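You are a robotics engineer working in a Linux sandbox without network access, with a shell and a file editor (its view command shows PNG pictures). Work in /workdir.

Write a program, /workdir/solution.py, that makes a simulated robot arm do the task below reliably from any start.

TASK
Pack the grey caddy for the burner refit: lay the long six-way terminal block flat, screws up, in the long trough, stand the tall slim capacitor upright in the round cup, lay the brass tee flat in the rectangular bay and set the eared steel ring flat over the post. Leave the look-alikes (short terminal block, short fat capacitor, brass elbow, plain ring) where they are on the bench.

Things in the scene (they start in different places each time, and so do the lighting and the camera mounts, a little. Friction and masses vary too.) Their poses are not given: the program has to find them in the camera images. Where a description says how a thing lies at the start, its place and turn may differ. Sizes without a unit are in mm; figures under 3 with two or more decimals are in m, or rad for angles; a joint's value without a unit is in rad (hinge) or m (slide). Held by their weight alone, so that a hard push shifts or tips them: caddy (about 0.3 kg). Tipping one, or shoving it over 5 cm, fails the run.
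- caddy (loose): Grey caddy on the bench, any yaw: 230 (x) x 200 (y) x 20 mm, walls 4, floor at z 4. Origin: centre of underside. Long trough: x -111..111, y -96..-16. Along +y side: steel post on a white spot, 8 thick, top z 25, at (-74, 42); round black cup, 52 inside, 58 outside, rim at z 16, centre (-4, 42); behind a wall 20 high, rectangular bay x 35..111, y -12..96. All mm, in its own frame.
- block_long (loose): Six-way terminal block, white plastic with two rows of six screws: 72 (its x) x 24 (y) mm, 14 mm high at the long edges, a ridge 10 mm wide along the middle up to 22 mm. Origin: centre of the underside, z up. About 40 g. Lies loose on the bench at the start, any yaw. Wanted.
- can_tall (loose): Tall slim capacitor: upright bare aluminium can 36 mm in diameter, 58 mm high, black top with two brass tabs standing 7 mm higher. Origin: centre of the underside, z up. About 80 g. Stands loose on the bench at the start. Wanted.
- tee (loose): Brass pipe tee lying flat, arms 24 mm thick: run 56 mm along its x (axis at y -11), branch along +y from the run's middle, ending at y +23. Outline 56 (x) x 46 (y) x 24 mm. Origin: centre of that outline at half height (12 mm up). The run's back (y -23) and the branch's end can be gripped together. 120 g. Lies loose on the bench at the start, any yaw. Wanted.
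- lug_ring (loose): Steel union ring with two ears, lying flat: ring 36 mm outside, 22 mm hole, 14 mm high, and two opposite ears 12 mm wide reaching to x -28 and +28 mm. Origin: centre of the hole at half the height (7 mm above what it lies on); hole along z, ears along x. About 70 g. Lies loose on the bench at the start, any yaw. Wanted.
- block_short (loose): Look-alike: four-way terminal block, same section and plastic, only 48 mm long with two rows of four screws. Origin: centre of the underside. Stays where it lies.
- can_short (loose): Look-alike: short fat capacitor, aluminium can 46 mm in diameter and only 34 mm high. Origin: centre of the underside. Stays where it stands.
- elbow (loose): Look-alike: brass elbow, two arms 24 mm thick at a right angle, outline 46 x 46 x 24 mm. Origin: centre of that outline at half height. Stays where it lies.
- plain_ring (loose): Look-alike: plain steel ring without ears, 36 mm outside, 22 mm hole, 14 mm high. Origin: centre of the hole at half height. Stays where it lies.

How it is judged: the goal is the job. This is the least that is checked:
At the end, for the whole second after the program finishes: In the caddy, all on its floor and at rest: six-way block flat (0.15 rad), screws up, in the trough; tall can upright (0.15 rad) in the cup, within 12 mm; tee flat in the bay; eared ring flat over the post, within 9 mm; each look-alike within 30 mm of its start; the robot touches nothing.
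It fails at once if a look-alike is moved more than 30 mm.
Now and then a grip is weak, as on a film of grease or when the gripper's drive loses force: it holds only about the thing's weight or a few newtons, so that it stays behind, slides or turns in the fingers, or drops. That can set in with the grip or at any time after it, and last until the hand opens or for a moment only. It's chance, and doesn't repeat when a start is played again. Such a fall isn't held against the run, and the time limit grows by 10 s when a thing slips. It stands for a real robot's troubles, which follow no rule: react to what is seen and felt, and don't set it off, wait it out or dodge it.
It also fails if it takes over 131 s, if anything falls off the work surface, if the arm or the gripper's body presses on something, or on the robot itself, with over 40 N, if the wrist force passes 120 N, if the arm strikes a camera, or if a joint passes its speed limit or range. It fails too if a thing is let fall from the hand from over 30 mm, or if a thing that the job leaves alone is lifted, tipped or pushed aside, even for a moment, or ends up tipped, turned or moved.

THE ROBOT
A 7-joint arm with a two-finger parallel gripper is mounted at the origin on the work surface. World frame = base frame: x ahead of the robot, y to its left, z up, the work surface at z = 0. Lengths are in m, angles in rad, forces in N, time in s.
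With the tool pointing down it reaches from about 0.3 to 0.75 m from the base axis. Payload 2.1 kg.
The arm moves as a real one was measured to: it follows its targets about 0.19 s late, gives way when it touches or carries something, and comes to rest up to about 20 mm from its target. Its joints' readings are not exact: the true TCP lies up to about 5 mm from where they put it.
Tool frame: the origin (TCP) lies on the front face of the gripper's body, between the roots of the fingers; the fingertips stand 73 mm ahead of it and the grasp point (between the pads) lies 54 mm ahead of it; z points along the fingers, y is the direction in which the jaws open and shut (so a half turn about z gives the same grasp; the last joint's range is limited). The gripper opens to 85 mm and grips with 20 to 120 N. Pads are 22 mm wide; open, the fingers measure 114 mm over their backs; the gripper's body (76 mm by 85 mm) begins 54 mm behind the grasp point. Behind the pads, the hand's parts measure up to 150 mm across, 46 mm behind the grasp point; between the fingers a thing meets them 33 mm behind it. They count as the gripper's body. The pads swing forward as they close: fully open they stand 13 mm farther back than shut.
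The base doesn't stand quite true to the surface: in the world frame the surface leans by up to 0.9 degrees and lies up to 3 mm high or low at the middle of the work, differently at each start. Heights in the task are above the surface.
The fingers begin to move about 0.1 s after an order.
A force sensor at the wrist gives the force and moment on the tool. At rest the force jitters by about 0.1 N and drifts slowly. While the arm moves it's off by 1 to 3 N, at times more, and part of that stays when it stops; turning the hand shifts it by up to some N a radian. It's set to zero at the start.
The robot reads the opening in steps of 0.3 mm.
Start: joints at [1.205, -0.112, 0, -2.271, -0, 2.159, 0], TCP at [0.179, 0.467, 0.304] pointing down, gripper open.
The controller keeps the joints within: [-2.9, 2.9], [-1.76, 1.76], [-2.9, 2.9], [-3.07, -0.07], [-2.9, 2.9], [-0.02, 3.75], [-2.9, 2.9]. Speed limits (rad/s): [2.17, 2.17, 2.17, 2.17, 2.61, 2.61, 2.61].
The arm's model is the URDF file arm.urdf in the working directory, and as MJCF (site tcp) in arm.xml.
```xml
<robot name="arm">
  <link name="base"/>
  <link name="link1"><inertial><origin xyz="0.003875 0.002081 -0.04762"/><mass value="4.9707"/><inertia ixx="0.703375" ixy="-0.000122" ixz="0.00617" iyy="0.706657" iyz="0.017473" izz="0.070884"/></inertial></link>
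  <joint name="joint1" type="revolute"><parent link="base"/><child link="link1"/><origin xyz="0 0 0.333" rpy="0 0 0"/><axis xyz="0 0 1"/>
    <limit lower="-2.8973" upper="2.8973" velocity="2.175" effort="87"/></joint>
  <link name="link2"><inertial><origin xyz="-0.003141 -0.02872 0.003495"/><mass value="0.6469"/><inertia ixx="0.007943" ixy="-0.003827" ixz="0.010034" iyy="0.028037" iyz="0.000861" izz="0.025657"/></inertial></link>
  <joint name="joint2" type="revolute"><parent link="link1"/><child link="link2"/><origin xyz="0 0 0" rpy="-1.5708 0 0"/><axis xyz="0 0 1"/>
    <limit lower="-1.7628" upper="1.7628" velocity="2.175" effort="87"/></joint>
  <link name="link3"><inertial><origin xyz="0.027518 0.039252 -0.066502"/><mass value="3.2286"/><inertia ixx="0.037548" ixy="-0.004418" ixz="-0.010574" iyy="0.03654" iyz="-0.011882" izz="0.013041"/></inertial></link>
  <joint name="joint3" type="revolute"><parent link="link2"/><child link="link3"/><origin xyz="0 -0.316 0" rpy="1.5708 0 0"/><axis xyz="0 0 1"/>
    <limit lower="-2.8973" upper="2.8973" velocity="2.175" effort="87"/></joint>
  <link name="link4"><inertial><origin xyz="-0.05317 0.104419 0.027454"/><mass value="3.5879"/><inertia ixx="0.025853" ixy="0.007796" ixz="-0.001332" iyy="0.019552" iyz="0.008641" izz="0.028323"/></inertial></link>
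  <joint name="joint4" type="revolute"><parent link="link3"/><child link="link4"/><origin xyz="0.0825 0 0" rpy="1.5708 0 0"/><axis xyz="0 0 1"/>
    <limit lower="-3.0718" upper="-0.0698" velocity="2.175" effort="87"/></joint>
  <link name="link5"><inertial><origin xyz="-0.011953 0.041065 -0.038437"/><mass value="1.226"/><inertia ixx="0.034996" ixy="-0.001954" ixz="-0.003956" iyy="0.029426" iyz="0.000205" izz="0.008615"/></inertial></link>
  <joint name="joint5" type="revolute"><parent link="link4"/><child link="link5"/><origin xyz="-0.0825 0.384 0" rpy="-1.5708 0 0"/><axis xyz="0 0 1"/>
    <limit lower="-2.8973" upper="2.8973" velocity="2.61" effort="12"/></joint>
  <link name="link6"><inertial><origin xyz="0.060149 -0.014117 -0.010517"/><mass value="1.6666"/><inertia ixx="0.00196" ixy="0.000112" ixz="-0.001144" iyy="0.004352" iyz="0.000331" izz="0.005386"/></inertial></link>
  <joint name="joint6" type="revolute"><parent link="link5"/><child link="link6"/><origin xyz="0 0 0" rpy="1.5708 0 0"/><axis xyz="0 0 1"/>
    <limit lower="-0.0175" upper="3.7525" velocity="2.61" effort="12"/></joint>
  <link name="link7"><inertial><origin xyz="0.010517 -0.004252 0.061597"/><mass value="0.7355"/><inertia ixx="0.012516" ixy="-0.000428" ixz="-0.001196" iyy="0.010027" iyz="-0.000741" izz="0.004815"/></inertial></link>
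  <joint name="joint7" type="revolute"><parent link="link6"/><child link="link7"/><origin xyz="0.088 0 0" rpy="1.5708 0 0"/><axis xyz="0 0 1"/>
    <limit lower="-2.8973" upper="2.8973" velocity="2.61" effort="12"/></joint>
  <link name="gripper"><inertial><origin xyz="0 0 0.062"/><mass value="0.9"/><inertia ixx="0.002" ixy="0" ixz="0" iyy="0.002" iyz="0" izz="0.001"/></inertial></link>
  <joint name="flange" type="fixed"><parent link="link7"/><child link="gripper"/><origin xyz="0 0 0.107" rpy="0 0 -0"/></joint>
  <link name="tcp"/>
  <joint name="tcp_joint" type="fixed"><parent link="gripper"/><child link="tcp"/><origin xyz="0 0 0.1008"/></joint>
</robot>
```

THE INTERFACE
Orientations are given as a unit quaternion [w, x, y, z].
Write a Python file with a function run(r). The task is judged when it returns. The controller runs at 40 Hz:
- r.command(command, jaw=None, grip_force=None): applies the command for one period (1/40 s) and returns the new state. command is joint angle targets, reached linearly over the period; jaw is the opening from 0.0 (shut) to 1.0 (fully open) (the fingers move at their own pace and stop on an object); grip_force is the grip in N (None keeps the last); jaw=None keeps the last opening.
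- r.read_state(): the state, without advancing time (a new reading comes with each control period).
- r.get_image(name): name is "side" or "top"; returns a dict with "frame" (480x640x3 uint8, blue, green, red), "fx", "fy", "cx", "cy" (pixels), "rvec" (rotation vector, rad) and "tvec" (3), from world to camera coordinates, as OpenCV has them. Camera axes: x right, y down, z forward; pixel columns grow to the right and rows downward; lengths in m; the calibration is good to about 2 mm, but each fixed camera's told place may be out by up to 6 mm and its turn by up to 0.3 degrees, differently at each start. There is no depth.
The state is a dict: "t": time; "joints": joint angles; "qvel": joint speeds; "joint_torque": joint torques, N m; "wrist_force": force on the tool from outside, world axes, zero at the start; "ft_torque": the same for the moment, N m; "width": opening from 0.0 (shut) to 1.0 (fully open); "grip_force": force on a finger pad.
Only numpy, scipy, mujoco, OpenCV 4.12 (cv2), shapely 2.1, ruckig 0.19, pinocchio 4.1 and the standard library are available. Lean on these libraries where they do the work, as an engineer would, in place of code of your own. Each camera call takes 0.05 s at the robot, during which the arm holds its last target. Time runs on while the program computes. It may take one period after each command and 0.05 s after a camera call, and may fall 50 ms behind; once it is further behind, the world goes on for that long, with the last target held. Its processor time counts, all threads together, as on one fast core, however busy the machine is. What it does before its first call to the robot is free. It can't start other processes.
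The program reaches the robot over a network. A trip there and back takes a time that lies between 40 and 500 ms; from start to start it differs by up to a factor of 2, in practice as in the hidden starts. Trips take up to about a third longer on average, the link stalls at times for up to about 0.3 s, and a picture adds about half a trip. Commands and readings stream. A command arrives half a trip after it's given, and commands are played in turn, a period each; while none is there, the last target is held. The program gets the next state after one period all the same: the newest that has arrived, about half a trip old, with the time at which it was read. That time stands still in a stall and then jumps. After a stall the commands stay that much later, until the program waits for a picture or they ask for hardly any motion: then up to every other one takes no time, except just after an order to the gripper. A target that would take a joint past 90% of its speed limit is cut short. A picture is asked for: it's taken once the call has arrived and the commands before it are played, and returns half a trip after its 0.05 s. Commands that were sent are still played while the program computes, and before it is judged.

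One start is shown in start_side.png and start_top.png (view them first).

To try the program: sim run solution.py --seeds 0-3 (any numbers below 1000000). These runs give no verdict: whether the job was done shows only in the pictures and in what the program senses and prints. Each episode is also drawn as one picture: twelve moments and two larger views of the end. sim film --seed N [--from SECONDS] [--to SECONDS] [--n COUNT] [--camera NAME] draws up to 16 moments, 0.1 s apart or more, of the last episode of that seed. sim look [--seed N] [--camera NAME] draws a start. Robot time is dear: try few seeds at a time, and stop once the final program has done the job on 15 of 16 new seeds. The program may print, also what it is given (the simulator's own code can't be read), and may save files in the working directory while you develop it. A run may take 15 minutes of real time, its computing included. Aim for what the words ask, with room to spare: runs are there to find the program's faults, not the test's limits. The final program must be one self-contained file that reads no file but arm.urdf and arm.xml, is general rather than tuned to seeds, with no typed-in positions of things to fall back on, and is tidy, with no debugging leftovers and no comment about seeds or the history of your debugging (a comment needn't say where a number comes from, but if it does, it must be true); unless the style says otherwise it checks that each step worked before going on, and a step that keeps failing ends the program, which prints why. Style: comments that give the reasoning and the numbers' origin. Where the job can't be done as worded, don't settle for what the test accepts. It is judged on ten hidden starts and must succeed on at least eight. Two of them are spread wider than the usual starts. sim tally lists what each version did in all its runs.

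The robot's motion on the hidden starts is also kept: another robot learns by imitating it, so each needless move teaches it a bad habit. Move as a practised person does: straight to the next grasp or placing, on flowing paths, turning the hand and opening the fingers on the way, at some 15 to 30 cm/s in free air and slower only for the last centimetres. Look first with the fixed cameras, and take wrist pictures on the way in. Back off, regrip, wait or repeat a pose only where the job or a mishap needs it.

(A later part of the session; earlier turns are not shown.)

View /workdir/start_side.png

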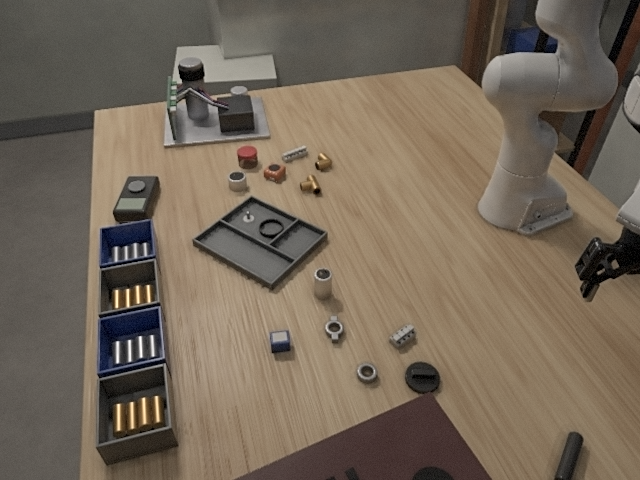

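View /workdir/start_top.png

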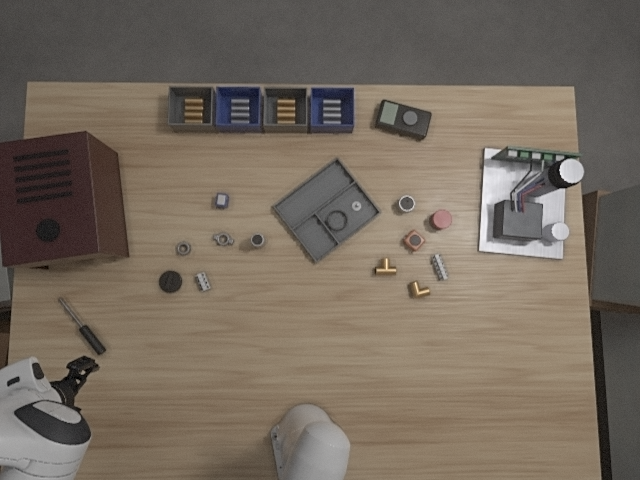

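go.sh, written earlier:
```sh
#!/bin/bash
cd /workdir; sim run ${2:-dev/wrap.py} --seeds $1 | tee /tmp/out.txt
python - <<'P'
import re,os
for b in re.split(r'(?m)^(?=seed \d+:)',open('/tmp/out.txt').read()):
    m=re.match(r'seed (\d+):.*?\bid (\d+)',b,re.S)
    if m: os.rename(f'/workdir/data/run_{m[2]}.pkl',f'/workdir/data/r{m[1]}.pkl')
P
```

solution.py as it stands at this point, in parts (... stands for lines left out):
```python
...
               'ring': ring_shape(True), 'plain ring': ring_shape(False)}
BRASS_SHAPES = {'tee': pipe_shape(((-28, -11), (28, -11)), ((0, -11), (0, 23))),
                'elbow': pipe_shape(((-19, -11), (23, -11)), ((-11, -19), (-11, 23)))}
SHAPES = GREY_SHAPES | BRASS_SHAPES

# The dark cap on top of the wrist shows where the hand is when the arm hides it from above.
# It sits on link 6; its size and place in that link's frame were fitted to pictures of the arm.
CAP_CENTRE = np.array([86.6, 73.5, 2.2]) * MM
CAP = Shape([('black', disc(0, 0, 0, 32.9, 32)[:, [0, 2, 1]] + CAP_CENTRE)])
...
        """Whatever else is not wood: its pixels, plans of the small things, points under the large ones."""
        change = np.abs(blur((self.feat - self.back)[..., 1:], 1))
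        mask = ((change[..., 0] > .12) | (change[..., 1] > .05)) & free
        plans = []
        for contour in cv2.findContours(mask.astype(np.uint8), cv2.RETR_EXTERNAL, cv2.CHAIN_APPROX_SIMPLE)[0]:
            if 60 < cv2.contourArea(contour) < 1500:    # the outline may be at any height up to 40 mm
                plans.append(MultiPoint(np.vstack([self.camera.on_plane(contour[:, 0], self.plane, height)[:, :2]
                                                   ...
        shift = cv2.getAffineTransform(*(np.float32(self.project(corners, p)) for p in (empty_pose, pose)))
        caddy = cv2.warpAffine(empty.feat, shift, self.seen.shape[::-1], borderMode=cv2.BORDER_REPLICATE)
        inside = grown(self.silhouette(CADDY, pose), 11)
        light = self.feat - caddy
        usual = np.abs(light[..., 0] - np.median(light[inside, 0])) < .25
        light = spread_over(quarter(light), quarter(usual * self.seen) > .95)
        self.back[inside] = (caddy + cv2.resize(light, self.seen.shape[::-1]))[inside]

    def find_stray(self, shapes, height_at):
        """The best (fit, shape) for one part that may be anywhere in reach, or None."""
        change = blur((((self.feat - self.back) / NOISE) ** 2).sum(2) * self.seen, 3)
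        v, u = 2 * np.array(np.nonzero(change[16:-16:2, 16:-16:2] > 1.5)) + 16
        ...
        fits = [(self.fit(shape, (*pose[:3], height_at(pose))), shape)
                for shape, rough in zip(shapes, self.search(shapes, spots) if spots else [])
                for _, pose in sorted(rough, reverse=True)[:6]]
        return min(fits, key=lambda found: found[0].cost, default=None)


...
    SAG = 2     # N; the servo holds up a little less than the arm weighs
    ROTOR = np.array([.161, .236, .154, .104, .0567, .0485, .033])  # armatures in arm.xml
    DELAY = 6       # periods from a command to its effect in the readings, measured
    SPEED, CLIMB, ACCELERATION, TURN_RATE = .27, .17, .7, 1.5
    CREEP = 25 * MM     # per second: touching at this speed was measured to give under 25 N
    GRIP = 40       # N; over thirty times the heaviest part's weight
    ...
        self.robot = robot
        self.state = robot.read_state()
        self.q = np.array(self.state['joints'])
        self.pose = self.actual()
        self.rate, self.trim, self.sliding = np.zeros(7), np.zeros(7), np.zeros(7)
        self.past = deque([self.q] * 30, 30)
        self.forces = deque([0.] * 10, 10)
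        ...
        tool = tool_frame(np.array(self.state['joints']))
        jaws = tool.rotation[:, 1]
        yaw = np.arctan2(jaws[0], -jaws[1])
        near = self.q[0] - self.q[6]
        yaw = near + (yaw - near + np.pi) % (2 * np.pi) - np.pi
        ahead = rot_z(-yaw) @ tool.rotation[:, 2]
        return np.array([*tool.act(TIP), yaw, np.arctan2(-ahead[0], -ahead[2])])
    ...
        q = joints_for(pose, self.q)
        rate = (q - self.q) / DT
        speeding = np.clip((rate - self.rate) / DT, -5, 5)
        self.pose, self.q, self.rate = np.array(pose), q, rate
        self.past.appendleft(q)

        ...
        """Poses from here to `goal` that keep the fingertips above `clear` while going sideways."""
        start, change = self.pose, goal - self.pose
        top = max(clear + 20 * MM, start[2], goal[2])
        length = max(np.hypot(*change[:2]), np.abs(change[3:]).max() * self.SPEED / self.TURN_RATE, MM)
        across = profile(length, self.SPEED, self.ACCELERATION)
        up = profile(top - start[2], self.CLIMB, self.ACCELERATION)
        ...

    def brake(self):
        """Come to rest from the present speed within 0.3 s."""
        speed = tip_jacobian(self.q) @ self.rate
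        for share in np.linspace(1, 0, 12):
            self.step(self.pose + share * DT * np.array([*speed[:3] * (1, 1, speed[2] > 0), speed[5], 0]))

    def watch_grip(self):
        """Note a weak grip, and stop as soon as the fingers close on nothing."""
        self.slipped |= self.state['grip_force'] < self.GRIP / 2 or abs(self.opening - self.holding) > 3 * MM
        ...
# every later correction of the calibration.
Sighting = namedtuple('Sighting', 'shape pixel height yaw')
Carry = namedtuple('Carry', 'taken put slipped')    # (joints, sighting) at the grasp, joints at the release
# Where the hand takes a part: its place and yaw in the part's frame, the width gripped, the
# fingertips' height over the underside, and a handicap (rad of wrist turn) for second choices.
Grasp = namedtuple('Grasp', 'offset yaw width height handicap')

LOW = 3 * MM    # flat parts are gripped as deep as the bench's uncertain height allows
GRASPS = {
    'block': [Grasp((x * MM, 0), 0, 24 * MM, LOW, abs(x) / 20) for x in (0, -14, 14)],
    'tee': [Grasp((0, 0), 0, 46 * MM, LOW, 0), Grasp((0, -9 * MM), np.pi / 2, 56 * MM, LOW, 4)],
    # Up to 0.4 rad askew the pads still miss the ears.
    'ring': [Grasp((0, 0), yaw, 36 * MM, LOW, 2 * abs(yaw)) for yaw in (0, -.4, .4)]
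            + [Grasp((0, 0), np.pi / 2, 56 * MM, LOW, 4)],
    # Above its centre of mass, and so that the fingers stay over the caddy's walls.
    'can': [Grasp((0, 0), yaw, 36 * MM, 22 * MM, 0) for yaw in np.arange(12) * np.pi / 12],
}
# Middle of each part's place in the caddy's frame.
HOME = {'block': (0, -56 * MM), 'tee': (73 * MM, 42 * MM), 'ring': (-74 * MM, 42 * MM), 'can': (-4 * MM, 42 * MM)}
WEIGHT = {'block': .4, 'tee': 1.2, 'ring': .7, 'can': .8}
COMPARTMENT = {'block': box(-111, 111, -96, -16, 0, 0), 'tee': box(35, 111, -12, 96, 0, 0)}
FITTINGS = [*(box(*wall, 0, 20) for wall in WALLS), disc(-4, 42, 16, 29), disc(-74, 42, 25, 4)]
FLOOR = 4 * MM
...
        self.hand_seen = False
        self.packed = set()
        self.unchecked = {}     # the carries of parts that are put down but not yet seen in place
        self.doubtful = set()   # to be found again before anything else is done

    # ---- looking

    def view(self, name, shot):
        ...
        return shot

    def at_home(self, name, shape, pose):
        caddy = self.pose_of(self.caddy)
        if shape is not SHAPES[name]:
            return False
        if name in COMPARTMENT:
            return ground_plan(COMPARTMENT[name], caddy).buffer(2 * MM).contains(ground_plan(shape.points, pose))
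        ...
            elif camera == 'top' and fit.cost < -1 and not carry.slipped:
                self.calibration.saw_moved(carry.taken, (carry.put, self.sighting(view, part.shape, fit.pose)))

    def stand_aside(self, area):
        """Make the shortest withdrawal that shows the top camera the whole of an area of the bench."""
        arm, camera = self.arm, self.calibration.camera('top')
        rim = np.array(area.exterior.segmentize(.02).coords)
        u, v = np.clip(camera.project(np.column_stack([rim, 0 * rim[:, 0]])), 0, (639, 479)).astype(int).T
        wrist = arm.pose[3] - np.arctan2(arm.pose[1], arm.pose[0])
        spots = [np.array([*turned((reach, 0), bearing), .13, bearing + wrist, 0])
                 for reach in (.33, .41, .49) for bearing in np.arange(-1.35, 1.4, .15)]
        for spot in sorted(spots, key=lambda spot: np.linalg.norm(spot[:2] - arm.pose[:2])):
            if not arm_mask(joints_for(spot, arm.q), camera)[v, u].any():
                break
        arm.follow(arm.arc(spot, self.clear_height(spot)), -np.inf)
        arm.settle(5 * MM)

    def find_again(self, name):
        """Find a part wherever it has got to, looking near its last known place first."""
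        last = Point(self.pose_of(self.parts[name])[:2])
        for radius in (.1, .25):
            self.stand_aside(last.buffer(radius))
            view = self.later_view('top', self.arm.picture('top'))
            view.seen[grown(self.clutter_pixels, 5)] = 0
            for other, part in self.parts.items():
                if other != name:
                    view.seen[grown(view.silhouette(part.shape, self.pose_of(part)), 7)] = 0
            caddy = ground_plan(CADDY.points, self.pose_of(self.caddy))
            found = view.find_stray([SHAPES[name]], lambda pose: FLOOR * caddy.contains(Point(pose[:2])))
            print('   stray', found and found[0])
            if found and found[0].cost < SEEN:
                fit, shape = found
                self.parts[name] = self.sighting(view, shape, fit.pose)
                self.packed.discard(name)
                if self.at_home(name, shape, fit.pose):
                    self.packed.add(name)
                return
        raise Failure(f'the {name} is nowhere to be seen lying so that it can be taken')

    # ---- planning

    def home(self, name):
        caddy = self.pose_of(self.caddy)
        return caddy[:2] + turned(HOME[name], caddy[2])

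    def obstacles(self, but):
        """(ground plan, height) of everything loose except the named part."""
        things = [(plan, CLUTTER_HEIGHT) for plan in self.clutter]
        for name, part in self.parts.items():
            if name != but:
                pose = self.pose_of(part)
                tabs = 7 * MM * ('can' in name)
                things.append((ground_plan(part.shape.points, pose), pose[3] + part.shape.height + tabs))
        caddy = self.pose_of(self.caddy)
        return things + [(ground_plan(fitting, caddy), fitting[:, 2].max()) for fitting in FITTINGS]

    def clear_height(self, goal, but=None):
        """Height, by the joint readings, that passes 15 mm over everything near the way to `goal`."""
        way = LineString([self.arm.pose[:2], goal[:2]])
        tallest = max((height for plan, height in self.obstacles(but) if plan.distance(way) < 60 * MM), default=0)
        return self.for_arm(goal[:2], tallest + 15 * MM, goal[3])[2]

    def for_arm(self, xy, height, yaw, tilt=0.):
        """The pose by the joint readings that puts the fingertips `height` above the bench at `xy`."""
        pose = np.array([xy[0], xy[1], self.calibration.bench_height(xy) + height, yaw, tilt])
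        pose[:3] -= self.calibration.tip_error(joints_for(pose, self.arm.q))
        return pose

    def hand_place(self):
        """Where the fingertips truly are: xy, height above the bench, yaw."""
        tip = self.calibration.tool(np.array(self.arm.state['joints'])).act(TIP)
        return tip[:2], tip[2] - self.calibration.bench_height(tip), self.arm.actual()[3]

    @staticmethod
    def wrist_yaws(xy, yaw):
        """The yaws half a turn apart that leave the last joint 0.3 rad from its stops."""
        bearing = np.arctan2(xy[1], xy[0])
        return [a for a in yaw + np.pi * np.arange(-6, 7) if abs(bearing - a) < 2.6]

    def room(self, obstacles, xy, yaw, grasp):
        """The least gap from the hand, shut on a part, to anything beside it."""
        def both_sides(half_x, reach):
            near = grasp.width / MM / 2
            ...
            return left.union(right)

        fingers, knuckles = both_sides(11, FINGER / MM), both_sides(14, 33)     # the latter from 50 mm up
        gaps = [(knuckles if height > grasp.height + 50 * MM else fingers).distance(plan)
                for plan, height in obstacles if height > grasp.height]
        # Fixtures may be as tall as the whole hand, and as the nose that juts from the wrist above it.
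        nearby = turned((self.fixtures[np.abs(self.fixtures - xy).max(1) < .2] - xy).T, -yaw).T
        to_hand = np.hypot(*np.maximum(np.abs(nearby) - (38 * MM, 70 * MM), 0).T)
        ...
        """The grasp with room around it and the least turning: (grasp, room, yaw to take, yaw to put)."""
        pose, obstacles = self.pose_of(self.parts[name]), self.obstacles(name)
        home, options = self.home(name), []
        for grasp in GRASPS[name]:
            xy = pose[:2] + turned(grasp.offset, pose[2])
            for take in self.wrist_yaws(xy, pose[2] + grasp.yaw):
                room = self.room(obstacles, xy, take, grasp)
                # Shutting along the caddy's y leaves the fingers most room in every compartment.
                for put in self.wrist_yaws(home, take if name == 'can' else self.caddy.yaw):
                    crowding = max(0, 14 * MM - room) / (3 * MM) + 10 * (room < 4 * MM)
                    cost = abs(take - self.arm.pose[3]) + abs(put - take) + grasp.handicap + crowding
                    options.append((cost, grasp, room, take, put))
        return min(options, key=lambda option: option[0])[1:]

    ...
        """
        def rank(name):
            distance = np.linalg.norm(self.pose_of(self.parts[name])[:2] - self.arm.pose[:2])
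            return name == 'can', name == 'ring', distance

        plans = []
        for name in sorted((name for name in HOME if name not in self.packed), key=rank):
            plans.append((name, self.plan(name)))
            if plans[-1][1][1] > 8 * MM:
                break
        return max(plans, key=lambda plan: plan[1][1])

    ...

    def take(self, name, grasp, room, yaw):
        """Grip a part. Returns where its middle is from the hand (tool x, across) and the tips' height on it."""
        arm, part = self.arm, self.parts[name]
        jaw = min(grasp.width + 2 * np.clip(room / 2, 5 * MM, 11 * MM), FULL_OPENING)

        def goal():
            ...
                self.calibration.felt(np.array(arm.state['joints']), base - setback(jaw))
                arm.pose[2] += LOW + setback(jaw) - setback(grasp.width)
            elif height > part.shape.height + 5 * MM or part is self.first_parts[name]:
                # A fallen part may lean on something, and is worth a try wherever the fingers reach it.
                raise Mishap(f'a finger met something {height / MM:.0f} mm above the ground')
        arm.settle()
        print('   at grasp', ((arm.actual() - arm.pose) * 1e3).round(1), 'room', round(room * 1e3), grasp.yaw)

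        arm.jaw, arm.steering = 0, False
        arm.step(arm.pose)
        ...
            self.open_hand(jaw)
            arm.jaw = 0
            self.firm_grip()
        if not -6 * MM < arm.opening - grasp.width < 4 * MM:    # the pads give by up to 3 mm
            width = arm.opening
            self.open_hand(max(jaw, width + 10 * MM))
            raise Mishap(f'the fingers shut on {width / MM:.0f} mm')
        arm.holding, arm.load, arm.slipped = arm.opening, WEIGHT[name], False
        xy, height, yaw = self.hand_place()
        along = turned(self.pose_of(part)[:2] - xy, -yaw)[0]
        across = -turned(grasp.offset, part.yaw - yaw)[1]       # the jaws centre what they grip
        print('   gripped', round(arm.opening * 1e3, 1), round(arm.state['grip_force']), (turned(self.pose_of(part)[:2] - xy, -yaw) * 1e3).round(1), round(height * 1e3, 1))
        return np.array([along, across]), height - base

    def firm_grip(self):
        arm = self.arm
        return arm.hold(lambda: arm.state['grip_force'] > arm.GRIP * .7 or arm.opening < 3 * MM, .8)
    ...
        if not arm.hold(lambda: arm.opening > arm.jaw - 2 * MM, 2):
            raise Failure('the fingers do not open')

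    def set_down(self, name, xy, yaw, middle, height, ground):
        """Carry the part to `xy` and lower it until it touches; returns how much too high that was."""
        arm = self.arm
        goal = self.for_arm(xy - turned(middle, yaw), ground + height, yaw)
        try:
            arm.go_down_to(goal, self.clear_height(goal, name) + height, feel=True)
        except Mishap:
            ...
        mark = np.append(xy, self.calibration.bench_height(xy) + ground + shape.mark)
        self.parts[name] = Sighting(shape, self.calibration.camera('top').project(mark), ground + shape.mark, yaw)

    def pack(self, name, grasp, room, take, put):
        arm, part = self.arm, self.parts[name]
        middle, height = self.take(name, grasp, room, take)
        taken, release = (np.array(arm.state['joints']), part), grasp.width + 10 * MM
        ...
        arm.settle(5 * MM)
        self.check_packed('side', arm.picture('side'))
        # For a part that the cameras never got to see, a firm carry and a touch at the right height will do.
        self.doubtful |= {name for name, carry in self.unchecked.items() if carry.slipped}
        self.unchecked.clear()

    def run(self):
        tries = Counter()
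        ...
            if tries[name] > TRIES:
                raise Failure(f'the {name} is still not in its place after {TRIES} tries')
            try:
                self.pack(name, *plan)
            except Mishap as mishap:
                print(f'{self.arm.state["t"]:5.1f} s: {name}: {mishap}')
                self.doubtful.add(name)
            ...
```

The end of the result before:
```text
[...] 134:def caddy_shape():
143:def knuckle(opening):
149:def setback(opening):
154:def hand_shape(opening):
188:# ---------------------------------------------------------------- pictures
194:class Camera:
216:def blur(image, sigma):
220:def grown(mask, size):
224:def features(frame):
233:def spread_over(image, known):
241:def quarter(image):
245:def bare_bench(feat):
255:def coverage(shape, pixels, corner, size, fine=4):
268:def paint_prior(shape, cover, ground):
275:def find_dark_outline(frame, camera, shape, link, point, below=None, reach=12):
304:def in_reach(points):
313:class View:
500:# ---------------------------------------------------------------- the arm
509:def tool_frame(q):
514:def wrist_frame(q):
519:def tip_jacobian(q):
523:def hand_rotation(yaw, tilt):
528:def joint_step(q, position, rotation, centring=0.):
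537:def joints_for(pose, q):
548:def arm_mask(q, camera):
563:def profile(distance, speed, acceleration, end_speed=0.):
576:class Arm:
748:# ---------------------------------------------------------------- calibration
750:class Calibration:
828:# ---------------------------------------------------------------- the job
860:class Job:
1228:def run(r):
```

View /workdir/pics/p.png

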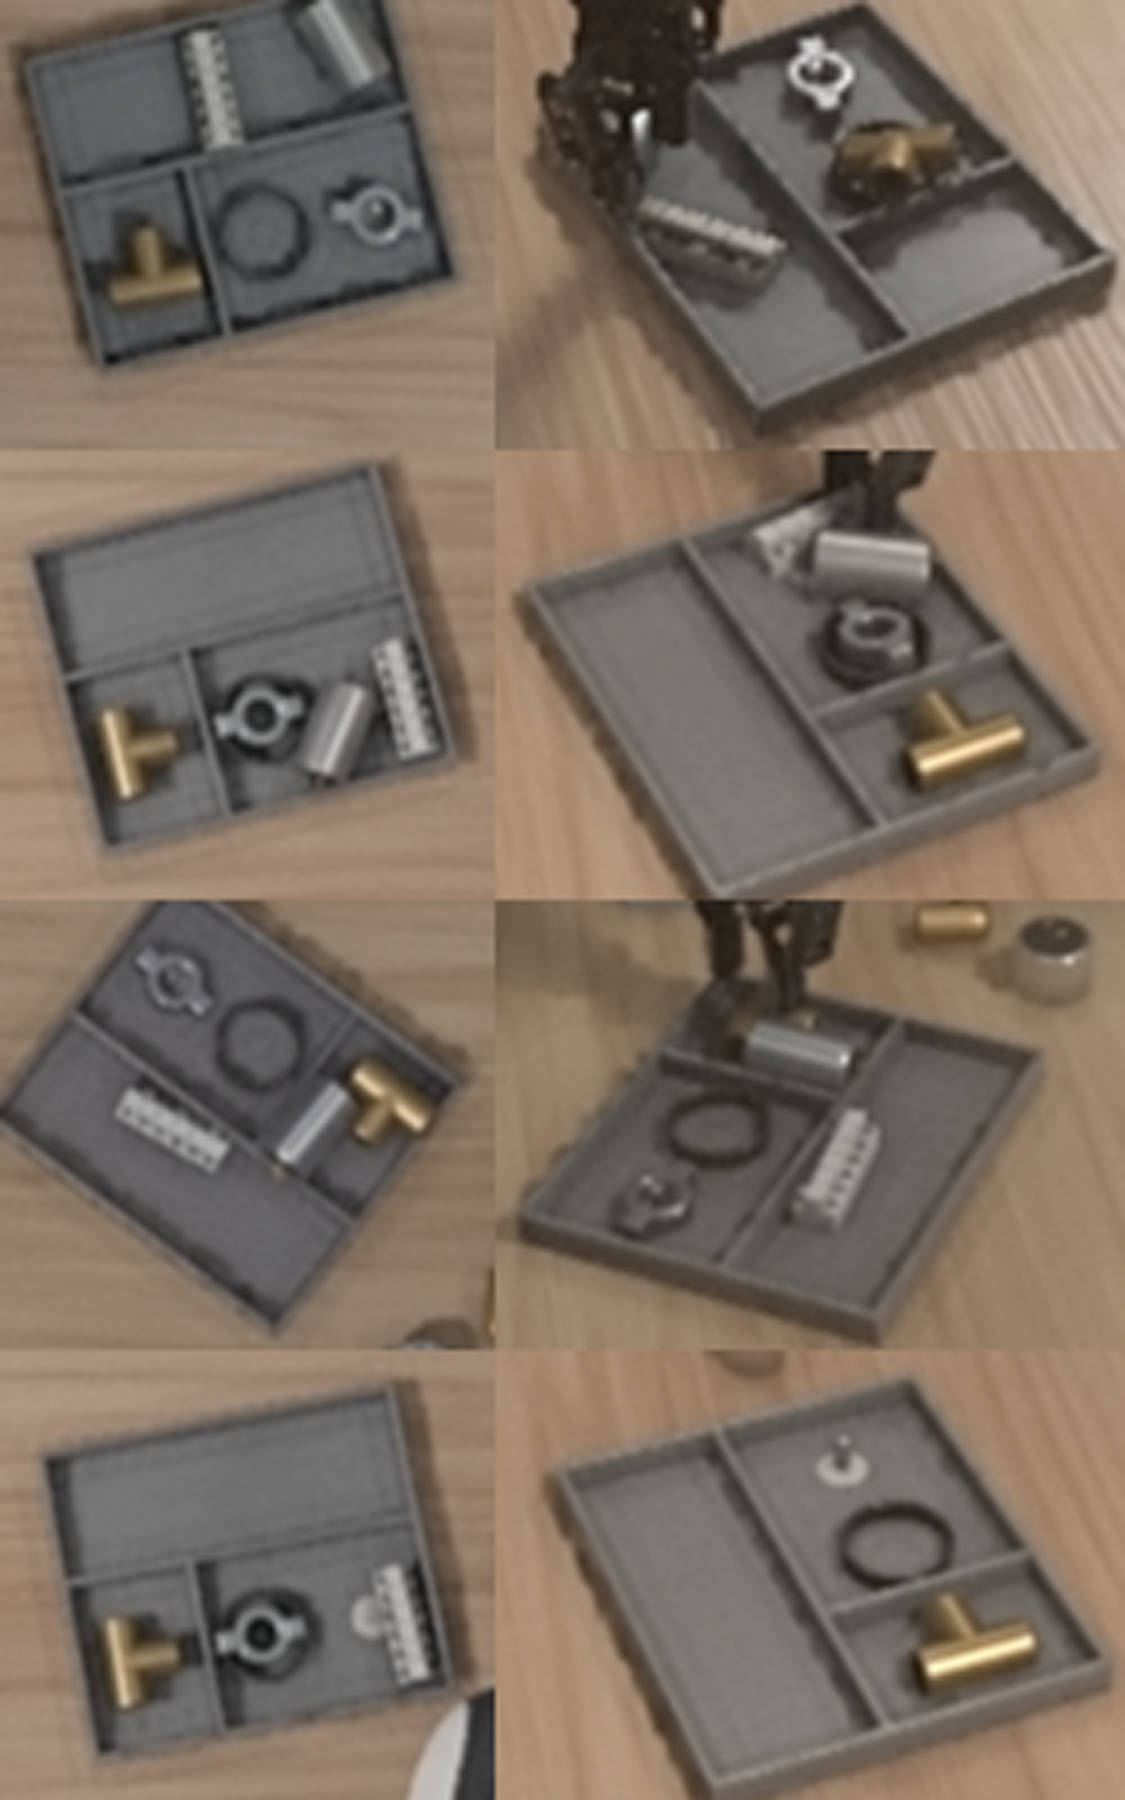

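```bash
cd /workdir; cat > dev/k.py <<'E'
import sys;sys.path[:0]=['.']
import numpy as np,solution as S
np.set_printoptions(precision=2,suppress=True,linewidth=190)
lo,hi=S.MODEL.lowerPositionLimit,S.MODEL.upperPositionLimit
for x in(.34,.42,.5,.6):
  for y in(-.3,-.15,0,.15,.3):
    a=np.arctan2(.81-y,.72-x);line=f'{x} {y:5}'
    for yaw in(a,a-np.pi):
      for s in(1,-1):
        q=np.array([np.arctan2(y,x),.3,0,-2.2,0,2.5,np.arctan2(y,x)-yaw]);q=S.joints_for(np.array([x,y,.01,yaw,0]),q);Q=[q];err=0
        T=np.r_[np.linspace(0,.785,30),np.linspace(.785,-.785,60),np.linspace(-.785,0,30)]*s
        for t in T:q=S.joints_for(np.array([x,y,.02,yaw,t]),q);Q.append(q);err=max(err,np.linalg.norm(S.tool_frame(q).act(S.TIP)-(x,y,.02)))
        Q=np.array(Q);m=np.minimum(Q-lo,hi-Q).min(0);line+=f' | m{m.min():5.2f} j{m.argmin()+1} r{abs(np.diff(Q,axis=0)).max()/.0266:4.1f} e{err*1e3:.0f}'
    print(line)
E
python dev/k.py
```

```text
0.34  -0.3 | m 0.20 j7 r 3.0 e0 | m 0.20 j7 r 3.0 e0 | m 0.23 j7 r 3.0 e0 | m 0.23 j7 r 3.0 e0
0.34 -0.15 | m 0.13 j7 r 3.6 e0 | m 0.13 j7 r 3.6 e0 | m 0.13 j7 r 3.6 e0 | m 0.13 j7 r 3.6 e0
0.34     0 | m 0.05 j7 r 4.6 e0 | m 0.05 j7 r 4.6 e0 | m 0.05 j7 r 4.6 e0 | m 0.05 j7 r 4.6 e0
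0.34  0.15 | m-0.02 j7 r 6.6 e0 | m-0.02 j7 r 6.6 e0 | m-0.03 j7 r 6.6 e0 | m-0.03 j7 r 6.6 e0
0.34   0.3 | m-0.13 j7 r11.2 e0 | m-0.13 j7 r11.4 e0 | m-0.14 j7 r11.4 e0 | m-0.15 j7 r11.2 e0
0.42  -0.3 | m 0.30 j7 r 2.4 e0 | m 0.29 j7 r 2.4 e0 | m 0.34 j7 r 2.4 e0 | m 0.34 j7 r 2.4 e0
0.42 -0.15 | m 0.24 j7 r 2.7 e0 | m 0.23 j7 r 2.7 e0 | m 0.24 j7 r 2.7 e0 | m 0.24 j7 r 2.7 e0
0.42     0 | m 0.18 j7 r 3.3 e0 | m 0.18 j7 r 3.3 e0 | m 0.17 j7 r 3.3 e0 | m 0.16 j7 r 3.3 e0
0.42  0.15 | m 0.14 j7 r 4.3 e0 | m 0.14 j7 r 4.4 e0 | m 0.10 j7 r 4.4 e0 | m 0.09 j7 r 4.3 e0
0.42   0.3 | m 0.05 j7 r 6.4 e0 | m 0.06 j7 r 6.4 e0 | m-0.00 j7 r 6.4 e0 | m-0.02 j7 r 6.4 e0
0.5  -0.3 | m 0.39 j7 r 2.0 e0 | m 0.39 j7 r 1.9 e0 | m 0.47 j7 r 1.9 e0 | m 0.47 j7 r 2.0 e0
0.5 -0.15 | m 0.35 j7 r 2.1 e0 | m 0.35 j7 r 2.1 e0 | m 0.36 j7 r 2.1 e0 | m 0.36 j7 r 2.1 e0
0.5     0 | m 0.32 j7 r 2.4 e0 | m 0.32 j7 r 2.4 e0 | m 0.29 j7 r 2.4 e0 | m 0.28 j7 r 2.4 e0
0.5  0.15 | m 0.31 j7 r 2.9 e0 | m 0.31 j7 r 3.0 e0 | m 0.23 j7 r 3.0 e0 | m 0.22 j7 r 2.9 e0
0.5   0.3 | m 0.30 j7 r 4.0 e0 | m 0.30 j7 r 4.0 e0 | m 0.15 j7 r 4.0 e0 | m 0.14 j7 r 4.0 e0
0.6  -0.3 | m 0.54 j7 r 1.6 e0 | m 0.54 j7 r 1.6 e0 | m 0.64 j7 r 1.6 e0 | m 0.64 j7 r 1.6 e0
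0.6 -0.15 | m 0.50 j7 r 1.6 e0 | m 0.49 j7 r 1.6 e0 | m 0.53 j7 r 1.6 e0 | m 0.53 j7 r 1.6 e0
0.6     0 | m 0.50 j7 r 1.7 e0 | m 0.50 j7 r 1.7 e0 | m 0.46 j7 r 1.7 e0 | m 0.46 j7 r 1.7 e0
0.6  0.15 | m 0.53 j7 r 1.9 e0 | m 0.53 j7 r 1.9 e0 | m 0.43 j7 r 1.9 e0 | m 0.42 j7 r 1.9 e0
0.6   0.3 | m 0.28 j4 r12.8 e25 | m 0.33 j2 r10.3 e24 | m-0.86 j4 r10.3 e24 | m-1.21 j4 r12.8 e25
```

```bash
cd /workdir; python - <<'E'
exec(open('dev/ed.py').read())
rep("SHAPES = GREY_SHAPES | BRASS_SHAPES\n","""SHAPES = GREY_SHAPES | BRASS_SHAPES
LYING_CAN = Shape([('mirror', rod((-29, 0, 18), (29, 0, 18), 18)), ('steel', rod((-29, 0, 22), (29, 0, 22), 9))],
                  18, np.pi)
""")
cut("        light = self.feat - caddy","    def find_stray",'''        # The arm's shadow comes and goes. A median over 36 px follows it and ignores the parts.
        change = self.feat - caddy
        usual = np.median(change[inside], 0)
        shade = quarter(np.where(inside & (self.seen > 0), change[..., 0] - usual[0], np.float32(0)))
        shade = cv2.medianBlur(np.clip(128 + 100 * shade, 0, 255).astype(np.uint8), 9)
        shade = cv2.resize((shade.astype(np.float32) - 128) / 100, self.seen.shape[::-1])[inside]
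        self.back[inside] = caddy[inside] + usual + np.outer(shade, (1, 0, 0))
        self.light[inside] = empty.light[inside] + usual[0] + shade

''')
rep('"""The best (fit, shape) for one part that may be anywhere in reach, or None."""','"""The few best (fit, shape) for one part that may be anywhere in reach."""')
rep("return min(fits, key=lambda found: found[0].cost, default=None)","return sorted(fits, key=lambda found: found[0].cost)[:5]")
# arm
rep("        self.pose = self.actual()\n","        self.pose = np.array([0, 0, 0, self.q[0] - self.q[6], 0])     # tells `actual` which turn is meant\n        self.pose, self.pace = self.actual(), np.zeros(5)\n")
rep("""        near = self.q[0] - self.q[6]
        yaw = near + (yaw - near + np.pi) % (2 * np.pi) - np.pi""","        yaw += 2 * np.pi * round((self.pose[3] - yaw) / (2 * np.pi))")
rep("self.pose, self.q, self.rate = np.array(pose), q, rate","self.pose, self.pace, self.q, self.rate = np.array(pose), pose - self.pose, q, rate")
cut("        speed = tip_jacobian(self.q) @ self.rate","    def watch_grip","""        pace = self.pace
        for share in np.linspace(1, 0, 12):
            self.step(self.pose + share * pace)

""")
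rep("SPEED, CLIMB, ACCELERATION, TURN_RATE = .27, .17, .7, 1.5","SPEED, CLIMB, ACCELERATION = .27, .17, .7\n    TURN_RATES = np.array([1.5, .5])    # yaw, tilt; the wrist's joints move up to 4 times as fast as the tilt")
rep("np.abs(change[3:]).max() * self.SPEED / self.TURN_RATE, MM)","np.abs(change[3:] / self.TURN_RATES).max() * self.SPEED, MM)")
rep("""# Where the hand takes a part: its place and yaw in the part's frame, the width gripped, the
# fingertips' height over the underside, and a handicap (rad of wrist turn) for second choices.
Grasp = namedtuple('Grasp', 'offset yaw width height handicap')""","""# Where the hand takes a part: its place and yaw in the part's frame, the width gripped, the
# fingertips' height over the underside, a handicap (rad of wrist turn) for second choices, and
# the hand's yaw in the caddy. Shutting along the caddy's y leaves the fingers most room there.
Grasp = namedtuple('Grasp', 'offset yaw width height handicap in_caddy', defaults=[0])""")
cut("GRASPS = {","# Middle of each",'''GRASPS = {
    SHAPES['block']: [Grasp((x * MM, 0), 0, 24 * MM, LOW, abs(x) / 20) for x in (0, -14, 14)]
                     + [Grasp((0, 0), np.pi / 2, 72 * MM, LOW, 6, np.pi / 2)],
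    SHAPES['tee']: [Grasp((0, 0), 0, 46 * MM, LOW, 0), Grasp((0, -9 * MM), np.pi / 2, 56 * MM, LOW, 4)],
    # Up to 0.4 rad askew the pads still miss the ears.
    SHAPES['ring']: [Grasp((0, 0), yaw, 36 * MM, LOW, 2 * abs(yaw)) for yaw in (0, -.4, .4)]
                    + [Grasp((0, 0), np.pi / 2, 56 * MM, LOW, 4)],
    # Above its centre of mass, and so that the fingers stay over the caddy's walls.
    SHAPES['can']: [Grasp((0, 0), yaw, 36 * MM, 22 * MM, 0) for yaw in np.arange(12) * np.pi / 12],
    # 17 mm is over the walls and still just under the can's widest line.
    LYING_CAN: [Grasp((x * MM, 0), 0, 36 * MM, z * MM, abs(x) / 10 + z / 5) for x in (0, -12, 12) for z in (8, 17)],
}
''')
rep("for grasp in GRASPS[name]:","for grasp in GRASPS[self.parts[name].shape]:")
rep("""                # Shutting along the caddy's y leaves the fingers most room in every compartment.
                for put in self.wrist_yaws(home, take if name == 'can' else self.caddy.yaw):
                    crowding = max(0, 14 * MM - room) / (3 * MM) + 10 * (room < 4 * MM)
""","""                crowding = max(0, 14 * MM - room) / (3 * MM) + 10 * (room < 4 * MM)
                for put in self.wrist_yaws(home, take if name == 'can' else self.caddy.yaw + grasp.in_caddy):
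""")
rep('''"""The least gap from the hand, shut on a part, to anything beside it."""''','''"""The least gap from the hand, shut on a part, to anything beside it; negative if they overlap."""''')
rep("def room(self, obstacles, xy, yaw, grasp):","def room(self, obstacles, xy, yaw, grasp, base):")
rep("self.room(obstacles, xy, take, grasp)","self.room(obstacles, xy, take, grasp, pose[3])")
rep("""        gaps = [(knuckles if height > grasp.height + 50 * MM else fingers).distance(plan)
                for plan, height in obstacles if height > grasp.height]
""","""        tips = base + grasp.height
        pairs = [(knuckles if height > tips + 50 * MM else fingers, plan) for plan, height in obstacles if height > tips]
        gaps = [hand.distance(plan) or -hand.intersection(plan).area / (22 * MM) for hand, plan in pairs]
""")
rep("""            return name == 'can', name == 'ring', distance
""","""            return name == 'can', name == 'ring', distance

        left = sorted((name for name in HOME if name not in self.packed), key=rank)
        for name in left:
            if self.pose_of(self.parts[name])[3] > FLOOR / 2:    # fallen into the caddy, it is in the others' way
                return name, self.plan(name)
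""")
rep("""        plans = []
        for name in sorted((name for name in HOME if name not in self.packed), key=rank):""","""        plans = []
        for name in left:""")
rep("""        caddy = self.pose_of(self.caddy)
        if shape is not SHAPES[name]:
            return False""","""        caddy = self.pose_of(self.caddy)
        if shape is not SHAPES[name] or pose[3] > FLOOR + 6 * MM:
            return False""")
cut("    def stand_aside","    # ---- planning",'''    def stand_aside(self, area):
        """Make the shortest withdrawal that shows both cameras an area of the bench, or most of it."""
        arm = self.arm
        rim = np.array([(*xy, 0) for xy in area.exterior.segmentize(.02).coords])
        cameras = [self.calibration.camera(name) for name in ('top', 'side')]
        pixels = [np.clip(camera.project(rim), 0, (639, 479)).astype(int).T for camera in cameras]

        def hidden(spot):
            q = joints_for(spot, arm.q)
            return sum(arm_mask(q, camera)[v, u].mean() for camera, (u, v) in zip(cameras, pixels))

        wrist = np.clip(arm.pose[3] - np.arctan2(arm.pose[1], arm.pose[0]), -2.4, 2.4)
        spots = [np.array([*turned((reach, 0), bearing), .13, bearing + wrist, 0])
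                 for reach in (.33, .45) for bearing in np.arange(-1.2, 1.3, .2)]
        spot = min(spots, key=lambda spot: 3 * hidden(spot) + np.linalg.norm(spot[:2] - arm.pose[:2]))
        arm.follow(arm.arc(spot, self.clear_height(spot)), -np.inf)
        arm.settle(5 * MM)

    def in_both_views(self, side, fit, shape, sighting):
        """Weigh a find by the side picture, which also tells how high it lies: (cost, sighting)."""
        lifts = np.arange(0, 25, 6) * MM
        poses = [self.pose_of(sighting._replace(height=sighting.height + lift)) for lift in lifts]
        if self.visible(side, sighting) < .8:
            return fit.cost, sighting
        second = min((side.fit(shape, pose, 3) for pose in poses), key=lambda fit: fit.cost)
        mark = np.array([0, 0, shape.mark])
        line = np.array([side.project(mark, pose) for pose in poses])
        pixel = side.project(mark, second.pose)
        rise = line[-1] - line[0]
        share = (pixel - line[0]) @ rise / (rise @ rise)
        if second.cost > SEEN or np.linalg.norm(line[0] + share * rise - pixel) > 2.5 or share < -.3:
            return fit.cost, sighting
        lift = share * lifts[-1]
        return fit.cost + second.cost, sighting._replace(height=sighting.height + lift * (lift > 4 * MM))

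    def find_again(self, name):
        """Find a part wherever it has got to, looking near its last known place first."""
        last = Point(self.pose_of(self.parts[name])[:2])
        for radius in (.12, .3):
            self.stand_aside(last.buffer(radius))
            top, side = (self.later_view(camera, self.arm.picture(camera)) for camera in ('top', 'side'))
            top.seen[grown(self.clutter_pixels, 5)] = 0
            self.recheck_others(top, name)
            caddy = ground_plan(CADDY.points, self.pose_of(self.caddy))
            finds = top.find_stray([SHAPES[name]] + [LYING_CAN] * (name == 'can'),
                                   lambda pose: FLOOR * caddy.contains(Point(pose[:2])))
            finds = [self.in_both_views(side, fit, shape, self.sighting(top, shape, fit.pose)) for fit, shape in finds]
            cost, part = min(finds, key=lambda find: find[0], default=(0, None))
            print('   stray', [(round(float(c), 2), p.shape is LYING_CAN, (self.pose_of(p) * 1e3).round().tolist()) for c, p in finds])
            if cost < 1.5 * SEEN:
                self.parts[name] = part
                self.packed.discard(name)
                self.unchecked.pop(name, None)
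                if self.at_home(name, part.shape, self.pose_of(part)):
                    self.packed.add(name)
                return
        raise Failure(f'the {name} is nowhere to be seen, or lies so that it is not recognised')

    def recheck_others(self, top, lost):
        """A falling part may have shoved others. Follow them, and blank them out of the picture."""
        for name, part in self.parts.items():
            if name == lost:
                continue
            pose = self.pose_of(part)
            if self.visible(top, part) > .9:
                fit = top.fit(part.shape, pose, 12)
                if fit.cost < 2 * SEEN:
                    pose = fit.pose
                    self.parts[name] = self.sighting(top, part.shape, pose)
                if name in self.packed and (fit.cost > SEEN or not self.at_home(name, part.shape, pose)):
                    self.suspect.add(name)
            top.seen[grown(top.silhouette(part.shape, pose), 3)] = 0

''')
rep("        self.doubtful = set()   # to be found again before anything else is done\n","        self.doubtful = set()   # to be found again before anything else is done\n        self.suspect = set()    # perhaps hit by a falling part, or only hidden by it: looked at in the end\n")
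rep("""        self.doubtful |= {name for name, carry in self.unchecked.items() if carry.slipped}
        self.unchecked.clear()
""","""        self.doubtful |= self.suspect | {name for name, carry in self.unchecked.items() if carry.slipped}
        self.unchecked, self.suspect = {}, set()
""")
rep("""                # A fallen part may lean on something, and is worth a try wherever the fingers reach it.
                raise Mishap(f'a finger met something {height / MM:.0f} mm above the ground')
""","""                raise Mishap(f'a finger met something {height / MM:.0f} mm above the ground')
            else:   # a fallen part may lie against a wall, and is worth a try wherever the fingers reach it
                arm.pose[2] += 2 * MM + setback(jaw) - setback(grasp.width)
""")
rep("jaw = min(grasp.width + 2 * np.clip(room / 2, 5 * MM, 11 * MM), FULL_OPENING)","jaw = min(grasp.width + np.clip(room, 10 * MM, 22 * MM), FULL_OPENING)")
rep("    def pack(self, name, grasp, room, take, put):",'''    def free_spot(self, but):
        """A clear place to lay the can with its axis towards the side camera: (xy, yaw of the axis).

        The axis has to lie across the arm's reach, or tilting along it would stretch the wrist
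        straight, where the joints have to spin.
        """
        obstacles, spots = self.obstacles(but), []
        for xy in np.mgrid[.3:.63:.03, -.36:.16:.03].reshape(2, -1).T:
            towards = self.calibration.camera('side').centre[:2] - xy
            yaw = np.arctan2(towards[1], towards[0])
            if .38 < np.hypot(*xy) < .66 and yaw - np.arctan2(xy[1], xy[0]) > .95:
                sweep = LineString([xy + turned((x, 0), yaw) for x in (-.08, .08)])
                gap = min(sweep.distance(plan) - (.03 if height < .03 else .08) for plan, height in obstacles)
                spots.append((min(gap, .02) - .02 * np.linalg.norm(xy - self.arm.pose[:2]), xy, yaw))
        gap, xy, yaw = max(spots, key=lambda spot: spot[0])
        if gap < -.02:
            raise Failure('there is no room on the bench to stand the can up')
        return xy, yaw

    def stand_can_up(self, grasp, room, take):
        """Lay the can where its end can be seen, grip it at 45 degrees, and swing the hand over by 90."""
        arm = self.arm
        middle, height = self.take('can', grasp, room, take)
        xy, axis = self.free_spot('can')
        yaw = min((axis, axis - np.pi), key=lambda a: abs(a - take))
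        self.set_down('can', xy, yaw, middle, height, 0)
        self.open_hand(grasp.width + 8 * MM)    # the fingers stay beside it, so it cannot roll off
        self.assume('can', xy, yaw, 0)

        side = self.view('side', arm.picture('side'))
        end = side.project(disc(0, 0, 0, 9)[:, [2, 0, 1]] + (29 * MM, 0, 18 * MM), (*xy, axis, 0))
        u, v = np.rint(end).astype(int).T
        brightness = np.median(side.feat[v, u, 0] - side.light[v, u])
        print('   end', brightness)
        to_top = axis if brightness < -.6 else axis + np.pi    # the top is black, the bottom bare metal
        tilt = np.pi / 4 * np.cos(to_top - yaw)     # the hand leans over the can's top

        # Tips 11 mm up keep the pads' corners off the bench and put the can's axis across the pads.
        aslant = self.for_arm(xy, 11 * MM, yaw, tilt)
        arm.follow(arm.arc(aslant, -np.inf), -np.inf)
        arm.settle()
        arm.jaw, arm.steering = 0, False
        self.firm_grip()
        self.check_width(grasp.width, grasp.width + 8 * MM, 'can')
        self.set_down('can', xy, yaw, turned((7 * MM, 0), to_top - yaw) * -1, 29 * MM, 0, -tilt)
        self.open_hand(grasp.width + 20 * MM)
        print(f'{arm.state["t"]:5.1f} s: can stood up')

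    def pack(self, name, grasp, room, take, put):''')
cut("        if not -6 * MM < arm.opening","        xy, height, yaw = self.hand_place()","        self.check_width(grasp.width, jaw, name)\n")
rep("    def firm_grip(self):",'''    def check_width(self, width, jaw, name):
        """The part is in the hand if the fingers stand at its width, less the 3 mm that the pads give."""
        arm, opening = self.arm, self.arm.opening
        if not -6 * MM < opening - width < 4 * MM:
            self.open_hand(max(jaw, opening + 10 * MM))
            raise Mishap(f'the fingers shut on {opening / MM:.0f} mm')
        arm.holding, arm.load, arm.slipped = opening, WEIGHT[name], False

    def firm_grip(self):''')
rep("def set_down(self, name, xy, yaw, middle, height, ground):","def set_down(self, name, xy, yaw, middle, height, ground, tilt=0.):")
rep("ground + height, yaw)\n        try","ground + height, yaw, tilt)\n        try")
rep("                self.pack(name, *plan)\n","""                if self.parts[name].shape is LYING_CAN:
                    self.stand_can_up(*plan[:3])
                    self.doubtful.add(name)
                else:
                    self.pack(name, *plan)
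""")
rep("""        arm, part = self.arm, self.parts[name]
        jaw = min""","""        arm, part = self.arm, self.parts[name]
        jaw = min""")
save()
E
sed -i 's/S.GRASPS\[n\]/S.GRASPS[S.SHAPES[n]]/' dev/fake.py; echo "dict(can=.12)" > dev/plan.txt; dev/go.sh 8-10 dev/drop.py | grep -vE "at grasp|gripped"
```

```text
seed 8: ran (56.99 s, 0.84 s of it while the program computed)
  peaks (forces smoothed over 0.04 s; joint_speed as a share of its limit): {'wrist_N': 13.96, 'joint_speed': 0.6}
  printed:
       at place [-0.2 -0.4  1.4 -1.3 -0.3]
      6.5 s: block put in its place
       check top block -1.03 [ -1.3   0.6 -20.2   0. ]
      9.9 s: tee: it slipped out of the fingers
       stray [(-2.71, False, [504.0, -200.0, 4775.0, 0.0]), (-2.51, False, [505.0, -199.0, 4659.0, 0.0]), (-2.3, False, [499.0, -203.0, 2855.0, 5.0]), (-2.03, False, [508.0, -195.0, 4929.0, 9.0]), (-1.99, False, [497.0, -197.0, 984.0, 0.0])]
     11.8 s: tee found out of its place
       at place [ 0.1  1.  -1.2  2.5 -1.2]
     17.4 s: tee put in its place
       check top tee -3.47 [ 1.7 -0.1  9.3  0. ]
       at place [ 0.1  1.  -0.9  4.2 -1.9]
     23.7 s: ring put in its place
       DROP can 28.0
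     29.0 s: can: it slipped out of the fingers
       stray [(-2.11, True, [521.0, -9.0, 2533.0, 4.0]), (-1.06, True, [530.0, 33.0, 2359.0, 4.0]), (-0.41, False, [535.0, 41.0, 0.0, 4.0]), (-0.41, False, [546.0, 0.0, 0.0, 4.0]), (-0.37, False, [548.0, -1.0, 0.0, 4.0])]
     30.8 s: can found out of its place
       at place [-0.5 -0.9  2.2 -2.9  0.5]
       end -0.038279057
       at place [ 0.1 -0.5  4.9 -5.6 -7.8]
     43.9 s: can stood up
       stray [(-3.5, False, [331.0, -237.0, 0.0, 0.0]), (-3.49, False, [331.0, -237.0, 0.0, 0.0]), (-3.48, False, [331.0, -237.0, 0.0, 0.0]), (-3.47, False, [331.0, -237.0, 0.0, 0.0]), (-0.77, True, [324.0, -244.0, 24.0, 0.0])]
     47.5 s: can found out of its place
       check top ring -0.84 [-0.2  0.4 39.1  0. ]
       at place [ 0.5  0.7 -0.8  2.2 -0.3]
     52.4 s: can put in its place
       stray [(-2.51, False, [524.0, 34.0, 2504.0, 4.0]), (-1.66, False, [531.0, 28.0, 2505.0, 4.0]), (-0.91, False, [507.0, 48.0, 2517.0, 4.0]), (-0.52, False, [545.0, 13.0, 2360.0, 4.0]), (0.04, False, [515.0, 30.0, 50.0, 4.0])]
     55.5 s: block found in its place
     55.5 s: all four parts are packed
    id 464768 [-0.1, 0.6, -0.7, 0.3, -0.3, -0.1, 0.5, 1.3, -0.1, -0.6, 1.2, 0.5, -1.1, -0.4, 0.2, -0.4, 0.5, 0.4, -0.3, -0.3, -1.2, 0.0]
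seed 9: ran (51.89 s, 1.11 s of it while the program computed)
  peaks (forces smoothed over 0.04 s; joint_speed as a share of its limit): {'wrist_N': 19.42, 'joint_speed': 0.55}
  printed:
       at place [1.6 0.7 5.8 2.2 0.6]
      6.8 s: tee: it touched down 6 mm off the floor
       stray [(-6.33, False, [499.0, 90.0, 1728.0, 4.0]), (-6.33, False, [499.0, 90.0, 1730.0, 4.0]), (-5.07, False, [505.0, 87.0, 3827.0, 4.0]), (-3.33, False, [512.0, 90.0, 4570.0, 11.0]), (-3.07, False, [514.0, 92.0, 4711.0, 4.0])]
      8.7 s: tee found in its place
       at place [-0.1  0.1  2.6  1.6  0.4]
     16.1 s: block put in its place
       check top block -1.35 [ 0.7 -1.6  5.3  0. ]
       at place [-0.1 -0.8  1.3 -5.9 -0.3]
     23.0 s: ring put in its place
       DROP can 26.2
     27.4 s: can: it slipped out of the fingers
       stray [(-3.55, False, [547.0, -168.0, 0.0, 0.0]), (-3.55, False, [547.0, -168.0, 0.0, 0.0]), (-3.5, False, [547.0, -169.0, 0.0, 0.0]), (-3.5, False, [547.0, -169.0, 0.0, 0.0]), (-2.08, True, [547.0, -164.0, 1643.0, 30.0])]
     29.8 s: can found out of its place
       at place [ 1.4  0.2 -1.1  2.2  0.5]
     35.4 s: can put in its place
       check side can -0.17 [ 3.1 -0.4  0.   0. ]
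       stray [(-0.7, False, [528.0, -30.0, 0.0, 4.0]), (-0.87, True, [516.0, -17.0, 2613.0, 18.0]), (-0.83, True, [515.0, -16.0, 2663.0, 19.0]), (-0.51, True, [528.0, 17.0, 290.0, 4.0]), (-0.1, False, [513.0, 13.0, 0.0, 4.0])]
     38.9 s: can found out of its place
     40.8 s: can: a finger met something 44 mm above the ground
       stray [(-0.61, False, [527.0, -29.0, 0.0, 4.0]), (-0.81, True, [515.0, -18.0, 2600.0, 17.0]), (-0.1, False, [501.0, -10.0, 0.0, 4.0]), (-0.61, True, [506.0, -12.0, 2440.0, 15.0]), (-0.02, True, [502.0, -9.0, 2269.0, 4.0])]
     42.9 s: can found out of its place
     44.5 s: can: a finger met something 45 mm above the ground
       stray [(-0.57, True, [515.0, -19.0, 2571.0, 16.0]), (0.03, False, [518.0, -17.0, 0.0, 4.0]), (0.07, False, [501.0, -11.0, 0.0, 4.0]), (-0.4, True, [506.0, -14.0, 2471.0, 14.0]), (0.17, True, [502.0, -10.0, 2264.0, 4.0])]
     46.9 s: can found out of its place
     48.5 s: can: a finger met something 45 mm above the ground
       stray [(-2.69, True, [505.0, 20.0, 2573.0, 15.0]), (-2.68, True, [505.0, 20.0, 2575.0, 15.0]), (-0.66, False, [529.0, -14.0, 0.0, 4.0]), (-0.42, True, [516.0, -11.0, 2832.0, 4.0]), (-0.22, True, [506.0, -7.0, 2704.0, 4.0])]
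     50.4 s: can found out of its place
    Traceback (most recent call last):
      File "<string>", line 14, in run
      File "solution.py", line 1320, in run
        raise Failure(f'the {name} is still not in its place after {TRIES} tries')
    sol.Failure: the can is still not in its place after 5 tries
    id 62669 [-1.8, -0.4, 0.2, 0.6, -0.6, -0.7, -0.4, -0.5, 1.1, 1.2, 0.1, 0.8, -1.8, -1.3, -0.3, 0.3, 0.3, 0.6, -0.2, 0.2, -0.7, 0.0]
seed 10: ran (40.07 s, 0.43 s of it while the program computed)
  peaks (forces smoothed over 0.04 s; joint_speed as a share of its limit): {'wrist_N': 6.53, 'joint_speed': 0.82}
  printed:
       at place [ 0.3  0.9 -0.9 -3.3 -3.2]
      8.6 s: tee put in its place
       check top tee -3.53 [ 2.7 -0.8  5.8  0. ]
       at place [ 0.   0.2 -0.3 -0.9  3.1]
     14.8 s: block put in its place
       check top block -1.35 [  2.4   0.7 -14.2   0. ]
       at place [-0.4 -0.8 -1.2  0.2 -0.6]
     24.0 s: ring put in its place
       check top ring -0.77 [-0.3  0.3 10.2  0. ]
       DROP can 28.4
     29.6 s: can: it slipped out of the fingers
       stray [(-2.25, False, [609.0, -225.0, 0.0, 24.0]), (-2.25, False, [609.0, -225.0, 0.0, 24.0]), (-0.43, False, [618.0, -236.0, 0.0, 4.0]), (-0.25, False, [581.0, -112.0, 0.0, 4.0]), (-0.24, True, [618.0, -236.0, 1325.0, 4.0])]
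     32.2 s: can found out of its place
       at place [-0.2  0.9  0.7  1.5  3.6]
     37.4 s: can put in its place
       check side can -0.42 [ 1.4 -1.7  0.   0. ]
     38.7 s: all four parts are packed
    id 425924 [-0.8, 1.2, 0.0, 1.2, 0.6, -1.0, 0.4, -0.7, 0.3, 0.9, 0.6, 0.5, -0.5, -1.0, 0.5, -0.1, 0.6, 1.0, -0.5, 0.8, -0.6, 0.0]
seed 8 drawn, picture: /workdir/pics/film_40_8.png
seed 9 drawn, picture: /workdir/pics/film_40_9.png
seed 10 drawn, picture: /workdir/pics/film_40_10.png
3 run
```

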